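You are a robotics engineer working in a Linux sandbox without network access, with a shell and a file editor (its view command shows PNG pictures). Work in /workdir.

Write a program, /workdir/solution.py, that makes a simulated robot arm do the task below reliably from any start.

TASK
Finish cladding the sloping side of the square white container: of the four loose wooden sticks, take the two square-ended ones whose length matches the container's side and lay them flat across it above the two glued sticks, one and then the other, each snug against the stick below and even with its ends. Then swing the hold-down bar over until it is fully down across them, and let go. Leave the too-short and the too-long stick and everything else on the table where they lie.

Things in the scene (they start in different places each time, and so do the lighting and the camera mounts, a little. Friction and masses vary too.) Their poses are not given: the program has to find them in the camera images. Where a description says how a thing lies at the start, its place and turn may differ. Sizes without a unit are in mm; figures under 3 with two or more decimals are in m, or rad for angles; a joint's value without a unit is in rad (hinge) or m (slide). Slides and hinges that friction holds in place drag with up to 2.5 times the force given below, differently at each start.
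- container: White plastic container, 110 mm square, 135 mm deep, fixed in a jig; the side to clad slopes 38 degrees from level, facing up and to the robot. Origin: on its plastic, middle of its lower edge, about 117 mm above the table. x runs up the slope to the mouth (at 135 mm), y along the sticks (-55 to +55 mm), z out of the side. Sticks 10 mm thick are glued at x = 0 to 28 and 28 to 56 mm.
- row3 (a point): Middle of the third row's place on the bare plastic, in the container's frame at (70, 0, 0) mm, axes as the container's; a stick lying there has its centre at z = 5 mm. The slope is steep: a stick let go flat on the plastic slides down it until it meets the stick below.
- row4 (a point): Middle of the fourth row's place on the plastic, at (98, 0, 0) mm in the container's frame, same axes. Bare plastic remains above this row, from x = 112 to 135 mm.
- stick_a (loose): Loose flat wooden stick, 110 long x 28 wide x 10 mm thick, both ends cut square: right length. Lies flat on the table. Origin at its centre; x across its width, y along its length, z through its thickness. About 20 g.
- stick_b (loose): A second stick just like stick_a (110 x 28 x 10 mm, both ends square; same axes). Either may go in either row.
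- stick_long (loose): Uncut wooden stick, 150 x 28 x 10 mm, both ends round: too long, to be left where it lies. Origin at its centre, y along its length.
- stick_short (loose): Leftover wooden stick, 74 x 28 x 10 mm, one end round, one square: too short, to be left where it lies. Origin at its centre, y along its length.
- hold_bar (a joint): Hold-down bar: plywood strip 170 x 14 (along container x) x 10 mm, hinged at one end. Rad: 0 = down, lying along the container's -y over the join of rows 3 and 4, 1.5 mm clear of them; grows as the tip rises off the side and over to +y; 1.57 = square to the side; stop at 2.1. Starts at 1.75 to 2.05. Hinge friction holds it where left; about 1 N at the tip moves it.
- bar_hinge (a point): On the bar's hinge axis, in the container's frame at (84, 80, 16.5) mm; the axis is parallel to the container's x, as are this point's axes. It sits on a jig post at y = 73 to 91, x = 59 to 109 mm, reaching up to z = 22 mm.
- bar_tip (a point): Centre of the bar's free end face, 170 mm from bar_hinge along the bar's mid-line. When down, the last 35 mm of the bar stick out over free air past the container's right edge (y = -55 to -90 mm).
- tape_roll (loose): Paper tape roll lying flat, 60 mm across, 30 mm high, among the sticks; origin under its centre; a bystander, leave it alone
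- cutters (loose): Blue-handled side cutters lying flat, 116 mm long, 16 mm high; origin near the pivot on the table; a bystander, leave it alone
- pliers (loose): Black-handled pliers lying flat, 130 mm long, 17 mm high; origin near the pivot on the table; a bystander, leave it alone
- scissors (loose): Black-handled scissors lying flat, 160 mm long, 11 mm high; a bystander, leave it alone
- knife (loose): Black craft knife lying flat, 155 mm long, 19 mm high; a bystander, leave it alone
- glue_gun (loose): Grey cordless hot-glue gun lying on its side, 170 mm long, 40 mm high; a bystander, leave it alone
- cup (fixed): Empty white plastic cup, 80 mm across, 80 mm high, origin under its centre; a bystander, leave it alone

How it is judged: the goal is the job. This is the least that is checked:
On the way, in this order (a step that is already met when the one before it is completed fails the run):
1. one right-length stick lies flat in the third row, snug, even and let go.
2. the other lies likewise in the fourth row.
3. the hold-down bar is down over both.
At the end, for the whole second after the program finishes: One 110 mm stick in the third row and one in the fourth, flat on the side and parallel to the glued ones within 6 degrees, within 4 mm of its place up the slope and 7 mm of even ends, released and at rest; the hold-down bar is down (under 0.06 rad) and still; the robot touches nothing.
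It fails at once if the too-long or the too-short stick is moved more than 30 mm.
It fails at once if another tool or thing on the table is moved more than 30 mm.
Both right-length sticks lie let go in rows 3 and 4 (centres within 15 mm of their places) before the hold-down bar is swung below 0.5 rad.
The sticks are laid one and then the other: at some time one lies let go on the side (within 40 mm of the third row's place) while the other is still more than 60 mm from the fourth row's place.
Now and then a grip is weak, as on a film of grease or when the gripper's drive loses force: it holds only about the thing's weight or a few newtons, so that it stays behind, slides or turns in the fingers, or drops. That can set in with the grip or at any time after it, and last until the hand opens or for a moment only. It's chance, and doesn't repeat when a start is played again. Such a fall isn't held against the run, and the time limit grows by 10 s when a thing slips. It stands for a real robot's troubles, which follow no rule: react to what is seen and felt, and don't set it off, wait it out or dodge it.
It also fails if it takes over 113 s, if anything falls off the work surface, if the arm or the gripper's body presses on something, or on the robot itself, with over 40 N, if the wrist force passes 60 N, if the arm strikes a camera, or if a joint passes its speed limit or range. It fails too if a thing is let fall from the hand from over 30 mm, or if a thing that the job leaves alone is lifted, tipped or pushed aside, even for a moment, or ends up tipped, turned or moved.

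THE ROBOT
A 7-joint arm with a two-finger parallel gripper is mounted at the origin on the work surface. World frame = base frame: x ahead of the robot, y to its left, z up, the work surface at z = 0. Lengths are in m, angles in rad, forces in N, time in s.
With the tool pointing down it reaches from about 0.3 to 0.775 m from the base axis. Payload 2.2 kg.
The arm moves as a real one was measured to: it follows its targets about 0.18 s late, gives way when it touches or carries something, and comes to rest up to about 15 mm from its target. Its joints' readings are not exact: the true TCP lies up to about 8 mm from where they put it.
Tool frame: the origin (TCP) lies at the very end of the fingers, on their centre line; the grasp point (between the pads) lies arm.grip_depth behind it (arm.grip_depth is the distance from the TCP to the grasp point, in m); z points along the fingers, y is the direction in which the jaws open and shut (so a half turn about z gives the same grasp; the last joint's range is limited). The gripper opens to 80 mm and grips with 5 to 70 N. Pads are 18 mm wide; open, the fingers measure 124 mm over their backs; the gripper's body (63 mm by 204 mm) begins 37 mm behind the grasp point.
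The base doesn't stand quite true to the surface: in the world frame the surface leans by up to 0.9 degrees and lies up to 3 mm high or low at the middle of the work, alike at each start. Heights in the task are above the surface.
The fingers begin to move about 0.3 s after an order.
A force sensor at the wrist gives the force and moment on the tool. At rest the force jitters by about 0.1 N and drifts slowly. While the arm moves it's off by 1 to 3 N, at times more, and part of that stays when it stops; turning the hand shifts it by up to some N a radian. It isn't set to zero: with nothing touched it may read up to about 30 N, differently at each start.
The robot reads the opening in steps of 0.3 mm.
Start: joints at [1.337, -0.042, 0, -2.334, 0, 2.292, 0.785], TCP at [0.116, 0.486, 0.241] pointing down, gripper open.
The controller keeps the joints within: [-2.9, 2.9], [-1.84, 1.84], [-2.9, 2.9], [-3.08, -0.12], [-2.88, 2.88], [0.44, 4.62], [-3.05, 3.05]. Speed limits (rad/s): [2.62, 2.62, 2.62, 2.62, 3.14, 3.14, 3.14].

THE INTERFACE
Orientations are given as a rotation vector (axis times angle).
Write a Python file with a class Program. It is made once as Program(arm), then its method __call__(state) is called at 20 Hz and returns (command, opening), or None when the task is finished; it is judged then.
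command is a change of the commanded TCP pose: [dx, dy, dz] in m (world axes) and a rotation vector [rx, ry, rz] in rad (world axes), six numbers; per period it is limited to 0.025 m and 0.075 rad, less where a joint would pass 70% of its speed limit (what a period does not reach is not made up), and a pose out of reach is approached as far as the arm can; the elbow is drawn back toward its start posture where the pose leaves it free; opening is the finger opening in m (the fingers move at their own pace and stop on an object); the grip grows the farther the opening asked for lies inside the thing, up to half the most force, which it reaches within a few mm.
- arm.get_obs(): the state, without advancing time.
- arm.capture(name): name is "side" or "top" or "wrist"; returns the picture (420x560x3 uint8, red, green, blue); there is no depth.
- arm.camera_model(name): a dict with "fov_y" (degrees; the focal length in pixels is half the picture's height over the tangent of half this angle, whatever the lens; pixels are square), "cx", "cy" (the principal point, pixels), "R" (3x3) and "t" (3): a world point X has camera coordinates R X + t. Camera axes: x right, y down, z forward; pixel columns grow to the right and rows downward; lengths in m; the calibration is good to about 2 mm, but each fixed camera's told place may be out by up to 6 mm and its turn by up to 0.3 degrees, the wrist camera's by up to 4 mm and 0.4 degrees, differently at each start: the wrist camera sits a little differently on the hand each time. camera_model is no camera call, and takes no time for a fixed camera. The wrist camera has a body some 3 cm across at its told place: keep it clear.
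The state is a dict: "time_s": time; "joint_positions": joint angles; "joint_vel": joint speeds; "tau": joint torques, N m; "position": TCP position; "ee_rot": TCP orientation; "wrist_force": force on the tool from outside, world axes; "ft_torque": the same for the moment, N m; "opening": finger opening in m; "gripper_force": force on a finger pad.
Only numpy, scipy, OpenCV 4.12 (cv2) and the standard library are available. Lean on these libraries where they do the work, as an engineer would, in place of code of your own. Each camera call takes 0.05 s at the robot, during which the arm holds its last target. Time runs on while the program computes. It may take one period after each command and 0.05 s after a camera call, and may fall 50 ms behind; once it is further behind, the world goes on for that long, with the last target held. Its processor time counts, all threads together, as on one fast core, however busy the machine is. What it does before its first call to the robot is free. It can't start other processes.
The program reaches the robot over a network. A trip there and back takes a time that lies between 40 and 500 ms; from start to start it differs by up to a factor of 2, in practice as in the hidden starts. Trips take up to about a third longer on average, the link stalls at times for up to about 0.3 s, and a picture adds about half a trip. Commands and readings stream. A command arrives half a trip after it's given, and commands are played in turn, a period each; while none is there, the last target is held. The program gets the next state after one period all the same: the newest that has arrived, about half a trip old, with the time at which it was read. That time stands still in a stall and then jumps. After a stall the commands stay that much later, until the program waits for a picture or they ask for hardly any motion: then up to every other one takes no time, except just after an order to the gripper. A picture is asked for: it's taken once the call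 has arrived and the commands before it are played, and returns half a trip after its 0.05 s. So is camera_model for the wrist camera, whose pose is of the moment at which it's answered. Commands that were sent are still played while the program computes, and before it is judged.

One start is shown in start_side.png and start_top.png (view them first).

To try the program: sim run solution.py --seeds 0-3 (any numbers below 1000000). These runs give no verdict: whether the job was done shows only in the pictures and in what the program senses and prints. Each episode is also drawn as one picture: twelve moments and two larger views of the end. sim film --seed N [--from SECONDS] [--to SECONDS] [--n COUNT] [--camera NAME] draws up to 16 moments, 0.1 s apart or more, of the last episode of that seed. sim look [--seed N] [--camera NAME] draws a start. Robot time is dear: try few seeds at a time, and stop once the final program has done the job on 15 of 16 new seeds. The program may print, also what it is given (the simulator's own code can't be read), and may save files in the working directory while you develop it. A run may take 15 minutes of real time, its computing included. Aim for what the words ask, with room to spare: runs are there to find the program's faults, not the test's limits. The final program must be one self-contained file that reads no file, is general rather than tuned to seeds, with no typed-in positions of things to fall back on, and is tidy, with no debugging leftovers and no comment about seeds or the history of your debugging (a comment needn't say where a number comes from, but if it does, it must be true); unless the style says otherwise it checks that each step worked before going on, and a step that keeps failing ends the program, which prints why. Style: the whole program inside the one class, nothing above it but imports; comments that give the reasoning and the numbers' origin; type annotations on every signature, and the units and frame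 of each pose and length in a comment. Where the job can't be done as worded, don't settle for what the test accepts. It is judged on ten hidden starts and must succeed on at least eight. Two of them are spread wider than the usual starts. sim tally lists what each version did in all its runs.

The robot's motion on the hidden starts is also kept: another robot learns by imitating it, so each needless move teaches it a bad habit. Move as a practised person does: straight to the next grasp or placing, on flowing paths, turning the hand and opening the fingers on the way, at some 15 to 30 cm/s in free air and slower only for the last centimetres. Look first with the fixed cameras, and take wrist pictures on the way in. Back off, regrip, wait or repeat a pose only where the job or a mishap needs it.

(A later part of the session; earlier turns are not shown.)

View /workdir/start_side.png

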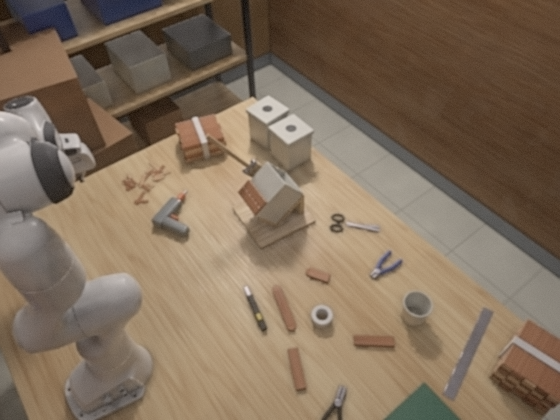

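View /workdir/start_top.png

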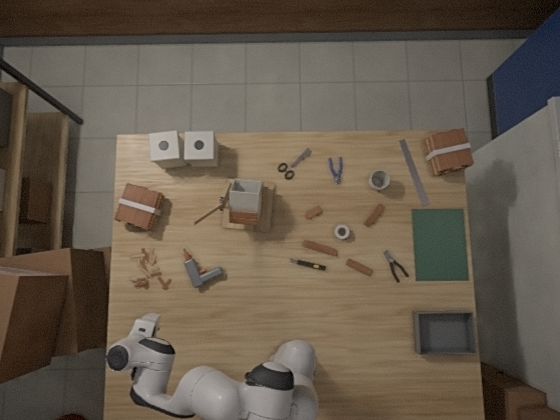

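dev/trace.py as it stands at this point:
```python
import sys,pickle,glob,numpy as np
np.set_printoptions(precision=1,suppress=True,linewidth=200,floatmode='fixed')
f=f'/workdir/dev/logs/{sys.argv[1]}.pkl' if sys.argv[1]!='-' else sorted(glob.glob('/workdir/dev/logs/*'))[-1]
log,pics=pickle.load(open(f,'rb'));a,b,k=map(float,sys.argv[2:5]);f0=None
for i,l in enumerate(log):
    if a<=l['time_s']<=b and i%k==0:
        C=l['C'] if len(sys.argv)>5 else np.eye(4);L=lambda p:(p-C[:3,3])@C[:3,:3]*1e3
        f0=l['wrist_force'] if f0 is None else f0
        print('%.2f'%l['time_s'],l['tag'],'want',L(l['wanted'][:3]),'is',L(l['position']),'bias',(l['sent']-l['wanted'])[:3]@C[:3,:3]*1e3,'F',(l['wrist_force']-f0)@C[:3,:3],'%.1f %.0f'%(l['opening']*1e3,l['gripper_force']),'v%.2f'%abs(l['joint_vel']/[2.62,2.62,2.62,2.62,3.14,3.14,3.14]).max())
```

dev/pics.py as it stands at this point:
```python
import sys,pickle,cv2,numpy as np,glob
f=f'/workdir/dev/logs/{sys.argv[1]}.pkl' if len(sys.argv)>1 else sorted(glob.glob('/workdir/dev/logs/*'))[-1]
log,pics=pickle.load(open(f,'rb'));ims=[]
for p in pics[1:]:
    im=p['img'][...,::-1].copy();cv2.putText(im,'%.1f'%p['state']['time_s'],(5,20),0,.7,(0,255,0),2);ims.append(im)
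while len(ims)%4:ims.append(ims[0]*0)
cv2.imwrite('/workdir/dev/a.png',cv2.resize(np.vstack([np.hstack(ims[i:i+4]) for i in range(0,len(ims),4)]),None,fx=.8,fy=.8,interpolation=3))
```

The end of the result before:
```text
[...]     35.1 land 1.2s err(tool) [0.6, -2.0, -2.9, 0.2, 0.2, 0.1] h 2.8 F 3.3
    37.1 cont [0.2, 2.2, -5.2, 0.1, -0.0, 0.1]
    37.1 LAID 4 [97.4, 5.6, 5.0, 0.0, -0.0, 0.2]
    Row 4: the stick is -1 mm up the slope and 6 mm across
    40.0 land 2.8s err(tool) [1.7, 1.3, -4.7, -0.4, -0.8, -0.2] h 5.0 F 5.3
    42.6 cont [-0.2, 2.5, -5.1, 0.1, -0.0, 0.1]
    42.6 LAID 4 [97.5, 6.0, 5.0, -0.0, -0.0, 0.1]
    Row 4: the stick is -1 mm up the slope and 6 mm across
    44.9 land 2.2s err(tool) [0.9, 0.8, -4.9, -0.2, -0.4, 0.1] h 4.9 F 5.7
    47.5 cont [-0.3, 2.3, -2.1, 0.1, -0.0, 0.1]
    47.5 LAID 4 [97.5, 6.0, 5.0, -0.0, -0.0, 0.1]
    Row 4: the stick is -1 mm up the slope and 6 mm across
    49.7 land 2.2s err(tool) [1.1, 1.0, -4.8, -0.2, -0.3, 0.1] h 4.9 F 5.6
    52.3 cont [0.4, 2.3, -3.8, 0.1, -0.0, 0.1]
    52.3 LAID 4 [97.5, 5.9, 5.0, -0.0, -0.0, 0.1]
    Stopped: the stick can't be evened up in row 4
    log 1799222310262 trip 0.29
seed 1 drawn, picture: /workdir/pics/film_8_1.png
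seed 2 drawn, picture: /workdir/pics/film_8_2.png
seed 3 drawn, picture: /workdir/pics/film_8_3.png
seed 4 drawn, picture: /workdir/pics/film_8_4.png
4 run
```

```bash
cd /workdir/dev; python3 trace.py 1799222340742 11 14 2 c; echo; python3 trace.py 1799222299364 10.2 13.2 2 c; python3 pics.py 1799222340742; cp a.png b.png;  python3 pics.py 1799222299862; cd ..; sim film --seed 2 --from 11.4 --to 13.4 --n 12 --camera wrist
```

View /workdir/dev/b.png

View /workdir/dev/a.png

```text
11.19 clad/lay/land/land/move want [ 90.7 -34.6  51.4] is [ 90.9 -35.2  52.1] bias [ 6.6  2.7 -3.2] F [0.0 0.0 0.0] 27.5 35 v0.02
11.30 clad/lay/land/land/move want [ 91.2 -33.1  44.1] is [ 91.1 -35.2  51.9] bias [ 6.5  2.8 -2.9] F [0.0 0.2 0.2] 27.5 35 v0.01
11.40 clad/lay/land/land/move want [ 91.9 -30.7  31.8] is [ 91.2 -34.9  52.0] bias [ 6.3  2.7 -2.7] F [-0.1  0.0  0.2] 27.5 35 v0.01
11.48 clad/lay/land/land/move want [ 92.3 -29.5  20.5] is [ 91.3 -34.8  52.0] bias [ 6.2  2.7 -2.7] F [-0.1 -0.1  0.2] 27.5 35 v0.03
11.60 clad/lay/land/land/move want [ 92.3 -29.3  12.9] is [ 91.9 -34.5  50.9] bias [ 6.0  2.6 -2.7] F [-0.3  0.1  0.4] 27.5 35 v0.11
11.69 clad/lay/land/land/move want [ 92.3 -29.3   8.1] is [ 92.3 -33.9  47.0] bias [ 5.7  2.5 -2.3] F [-0.4 -0.0  0.3] 27.5 35 v0.15
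11.79 clad/lay/land/land/move want [ 92.3 -29.3   4.4] is [ 92.5 -33.0  39.0] bias [ 5.6  2.9 -2.4] F [0.3 0.0 1.1] 27.5 35 v0.15
11.89 clad/lay/land/land/move want [ 92.3 -29.3   2.2] is [ 92.1 -32.2  28.6] bias [ 5.8  3.7 -3.4] F [ 0.0 -0.3  0.1] 27.5 35 v0.13
11.99 clad/lay/land/land/move want [ 92.3 -29.3   1.6] is [ 91.4 -32.0  18.3] bias [ 6.2  4.3 -3.9] F [0.2 0.0 0.1] 27.5 35 v0.11
12.10 clad/lay/land/land/hold want [ 92.3 -29.3   1.6] is [ 90.9 -31.6  10.0] bias [ 6.6  4.6 -3.9] F [-0.6  0.4 -0.6] 27.5 35 v0.07
12.20 clad/lay/land/land/hold want [ 92.3 -29.3   1.6] is [ 91.1 -30.8   5.2] bias [ 6.7  4.6 -3.8] F [ 0.3 -0.6 -0.4] 27.5 35 v0.05
12.30 clad/lay/let_go/hold want [ 92.3 -29.3   1.6] is [ 91.8 -29.3   4.2] bias [ 6.7  4.6 -3.8] F [ 0.0 -0.1  1.7] 27.5 35 v0.06
12.38 clad/lay/let_go/hold want [ 92.3 -29.3   1.6] is [ 92.5 -28.1   4.3] bias [ 6.7  4.6 -3.8] F [-0.3 -0.2  2.3] 27.5 35 v0.05
12.47 clad/lay/let_go/hold want [ 92.3 -29.3   1.6] is [ 92.9 -27.4   4.3] bias [ 6.7  4.6 -3.8] F [-0.5 -0.8  2.8] 27.5 35 v0.05
12.58 clad/lay/let_go/hold want [ 92.3 -29.3   1.6] is [ 93.0 -27.0   4.3] bias [ 6.7  4.6 -3.8] F [-0.7 -1.9  6.1] 27.5 35 v0.04
12.70 clad/lay/let_go/hold want [ 92.3 -29.3   1.6] is [ 93.1 -26.6   4.3] bias [ 6.7  4.6 -3.8] F [-0.3 -2.3  7.3] 27.5 35 v0.04
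12.80 clad/even_up/rise/move want [ 92.3 -29.3   1.9] is [ 93.3 -26.6   3.9] bias [ 6.0  4.1 -3.4] F [-0.2  0.4  0.4] 30.5 0 v0.04
12.89 clad/even_up/rise/move want [ 92.3 -29.3   5.9] is [ 93.7 -27.6   2.8] bias [ 4.9  3.3 -2.8] F [-0.6  0.6  0.5] 31.8 0 v0.04
13.00 clad/even_up/rise/move want [ 92.3 -29.3  16.9] is [ 94.0 -28.4   1.9] bias [ 3.9  2.7 -2.2] F [-0.2  0.1  0.2] 32.0 0 v0.04
13.08 clad/even_up/rise/move want [ 92.3 -29.3  31.6] is [ 94.1 -28.5   1.6] bias [ 3.2  2.2 -1.8] F [-0.1  0.3 -0.1] 32.0 0 v0.03
13.19 clad/even_up/rise/move want [ 92.3 -29.3  46.6] is [ 94.0 -28.5   1.5] bias [ 2.6  1.8 -1.5] F [ 0.7 -1.0  1.6] 32.0 1 v0.03
13.28 clad/even_up/rise/move want [ 92.3 -29.3  61.1] is [ 93.9 -28.1   1.8] bias [ 2.1  1.4 -1.2] F [-0.2  0.3 -0.2] 32.0 0 v0.03
13.40 clad/even_up/rise/move want [ 92.3 -29.3  71.3] is [ 93.9 -24.4   5.8] bias [ 1.7  1.2 -1.0] F [-0.1 -0.2 -1.4] 32.0 0 v0.10
13.50 clad/even_up/rise/move want [ 92.3 -29.3  74.8] is [ 94.0 -20.8  15.4] bias [ 1.4  0.9 -0.8] F [ 0.0  0.1 -1.1] 32.0 0 v0.16
13.59 clad/even_up/glance/hold want [ 92.3 -29.3  75.0] is [ 94.7 -18.2  28.5] bias [ 1.2  0.8 -0.7] F [-1.2 -0.7 -0.6] 32.0 0 v0.17
13.69 clad/even_up/land/land/move want [ 94.2 -20.6  70.1] is [ 95.7 -16.7  44.7] bias [-0.8 -7.9  4.0] F [ 0.2  0.1 -0.2] 32.0 0 v0.18

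10.28 clad/lay/land/land/move want [81.3  2.2 55.5] is [80.9  2.3 56.8] bias [ 8.7 -9.7 -5.3] F [0.0 0.0 0.0] 27.5 35 v0.00
10.38 clad/lay/land/land/move want [84.2  1.8 48.6] is [81.3  2.3 56.9] bias [ 8.5 -9.7 -5.3] F [-0.3  0.4  0.2] 27.5 35 v0.00
10.47 clad/lay/land/land/move want [88.8  1.3 36.7] is [81.5  2.3 56.9] bias [ 8.3 -9.7 -5.3] F [-0.5  0.5  0.3] 27.5 35 v0.00
10.57 clad/lay/land/land/move want [91.6  0.9 25.1] is [81.6  2.3 56.9] bias [ 8.1 -9.7 -5.3] F [-0.5  0.6  0.3] 27.5 35 v0.01
10.68 clad/lay/land/land/move want [92.1  0.9 16.6] is [82.4  1.9 56.5] bias [ 7.9 -9.6 -5.3] F [-0.9  0.4  0.3] 27.5 35 v0.05
10.78 clad/lay/land/land/move want [92.1  0.9 11.1] is [84.5  1.3 53.7] bias [ 7.4 -9.4 -5.5] F [-1.0  0.8  0.5] 27.5 35 v0.11
10.83 clad/lay/land/land/move want [92.1  0.9  7.1] is [86.4  0.9 50.2] bias [ 7.0 -9.1 -5.8] F [-0.7  1.3  1.4] 27.5 35 v0.12
10.98 clad/lay/land/land/move want [92.1  0.9  4.4] is [90.1 -0.8 35.8] bias [ 6.8 -8.6 -5.3] F [ 0.3 -0.2 -0.0] 27.5 35 v0.14
11.07 clad/lay/land/land/move want [92.1  0.9  3.4] is [90.5 -1.5 26.7] bias [ 7.6 -8.1 -5.9] F [-0.1  0.9 -0.6] 27.5 35 v0.13
11.18 clad/lay/land/land/hold want [92.1  0.9  3.3] is [89.8 -1.8 16.4] bias [ 8.4 -7.7 -7.1] F [-0.2  1.0 -0.5] 27.5 35 v0.10
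11.28 clad/lay/land/land/hold want [92.1  0.9  3.3] is [89.2 -1.5  9.6] bias [ 9.1 -7.3 -6.8] F [-0.6  0.7 -0.6] 27.5 35 v0.07
11.38 clad/lay/let_go/hold want [92.1  0.9  3.3] is [89.1 -1.0  5.4] bias [ 9.2 -7.2 -6.8] F [0.3 0.8 0.1] 27.5 35 v0.04
11.47 clad/lay/let_go/hold want [92.1  0.9  3.3] is [89.9 -0.3  3.4] bias [ 9.2 -7.2 -6.8] F [-1.2  0.3  1.8] 27.5 35 v0.02
11.57 clad/lay/let_go/hold want [92.1  0.9  3.3] is [90.6  0.1  3.4] bias [ 9.2 -7.2 -6.8] F [-1.0  0.4  2.7] 27.5 35 v0.02
11.68 clad/lay/let_go/hold want [92.1  0.9  3.3] is [91.9  0.6  3.5] bias [ 9.2 -7.2 -6.8] F [-0.3  0.2  0.6] 27.5 35 v0.01
11.78 clad/lay/let_go/hold want [92.1  0.9  3.3] is [93.1  0.8  3.4] bias [ 9.2 -7.2 -6.8] F [-0.3  0.2  0.5] 27.5 35 v0.01
11.88 clad/lay/let_go/hold want [92.1  0.9  3.3] is [93.3  0.8  3.3] bias [ 9.2 -7.2 -6.8] F [-0.7  0.2  2.0] 27.5 35 v0.01
11.97 clad/even_up/rise/move want [92.1  0.9  3.6] is [93.4  0.9  3.3] bias [ 8.3 -6.5 -6.1] F [-0.3  0.4  0.2] 30.5 0 v0.01
12.08 clad/even_up/rise/move want [92.1  0.9  7.6] is [93.4  0.9  3.0] bias [ 6.7 -5.3 -4.9] F [-0.5  0.4  0.6] 31.8 0 v0.01
12.18 clad/even_up/rise/move want [92.1  0.9 18.6] is [93.3  0.9  3.0] bias [ 5.4 -4.3 -4.0] F [-0.4  0.5  1.0] 32.0 0 v0.01
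12.28 clad/even_up/rise/move want [92.1  0.9 33.3] is [93.2  0.9  3.0] bias [ 4.4 -3.5 -3.2] F [-0.5  0.5  1.0] 32.0 0 v0.01
12.35 clad/even_up/rise/move want [92.1  0.9 48.3] is [93.2  1.0  2.9] bias [ 3.6 -2.8 -2.6] F [-0.5  0.2  1.0] 32.0 0 v0.01
12.46 clad/even_up/rise/move want [92.1  0.9 62.5] is [93.2  1.3  3.0] bias [ 2.9 -2.3 -2.1] F [-0.4 -0.4  0.9] 32.0 0 v0.01
12.57 clad/even_up/rise/move want [92.1  0.9 72.0] is [93.9  2.4  4.0] bias [ 2.3 -1.8 -1.7] F [ 0.0  0.7 -0.9] 32.0 0 v0.03
12.68 clad/even_up/rise/move want [92.1  0.9 74.8] is [95.1  4.3  9.7] bias [ 1.9 -1.5 -1.4] F [ 0.1  0.9 -0.7] 32.0 0 v0.10
12.78 clad/even_up/glance/hold want [92.1  0.9 75.0] is [96.7  6.2 22.3] bias [ 1.7 -1.3 -1.3] F [-0.1  0.8 -0.1] 32.0 0 v0.17
12.86 clad/even_up/land/land/move want [96.5  9.1 70.7] is [98.1  7.3 33.9] bias [-2.8 -9.7  2.8] F [-0.6  0.8  0.2] 32.0 0 v0.19
picture: /workdir/pics/part_0_2.png
```

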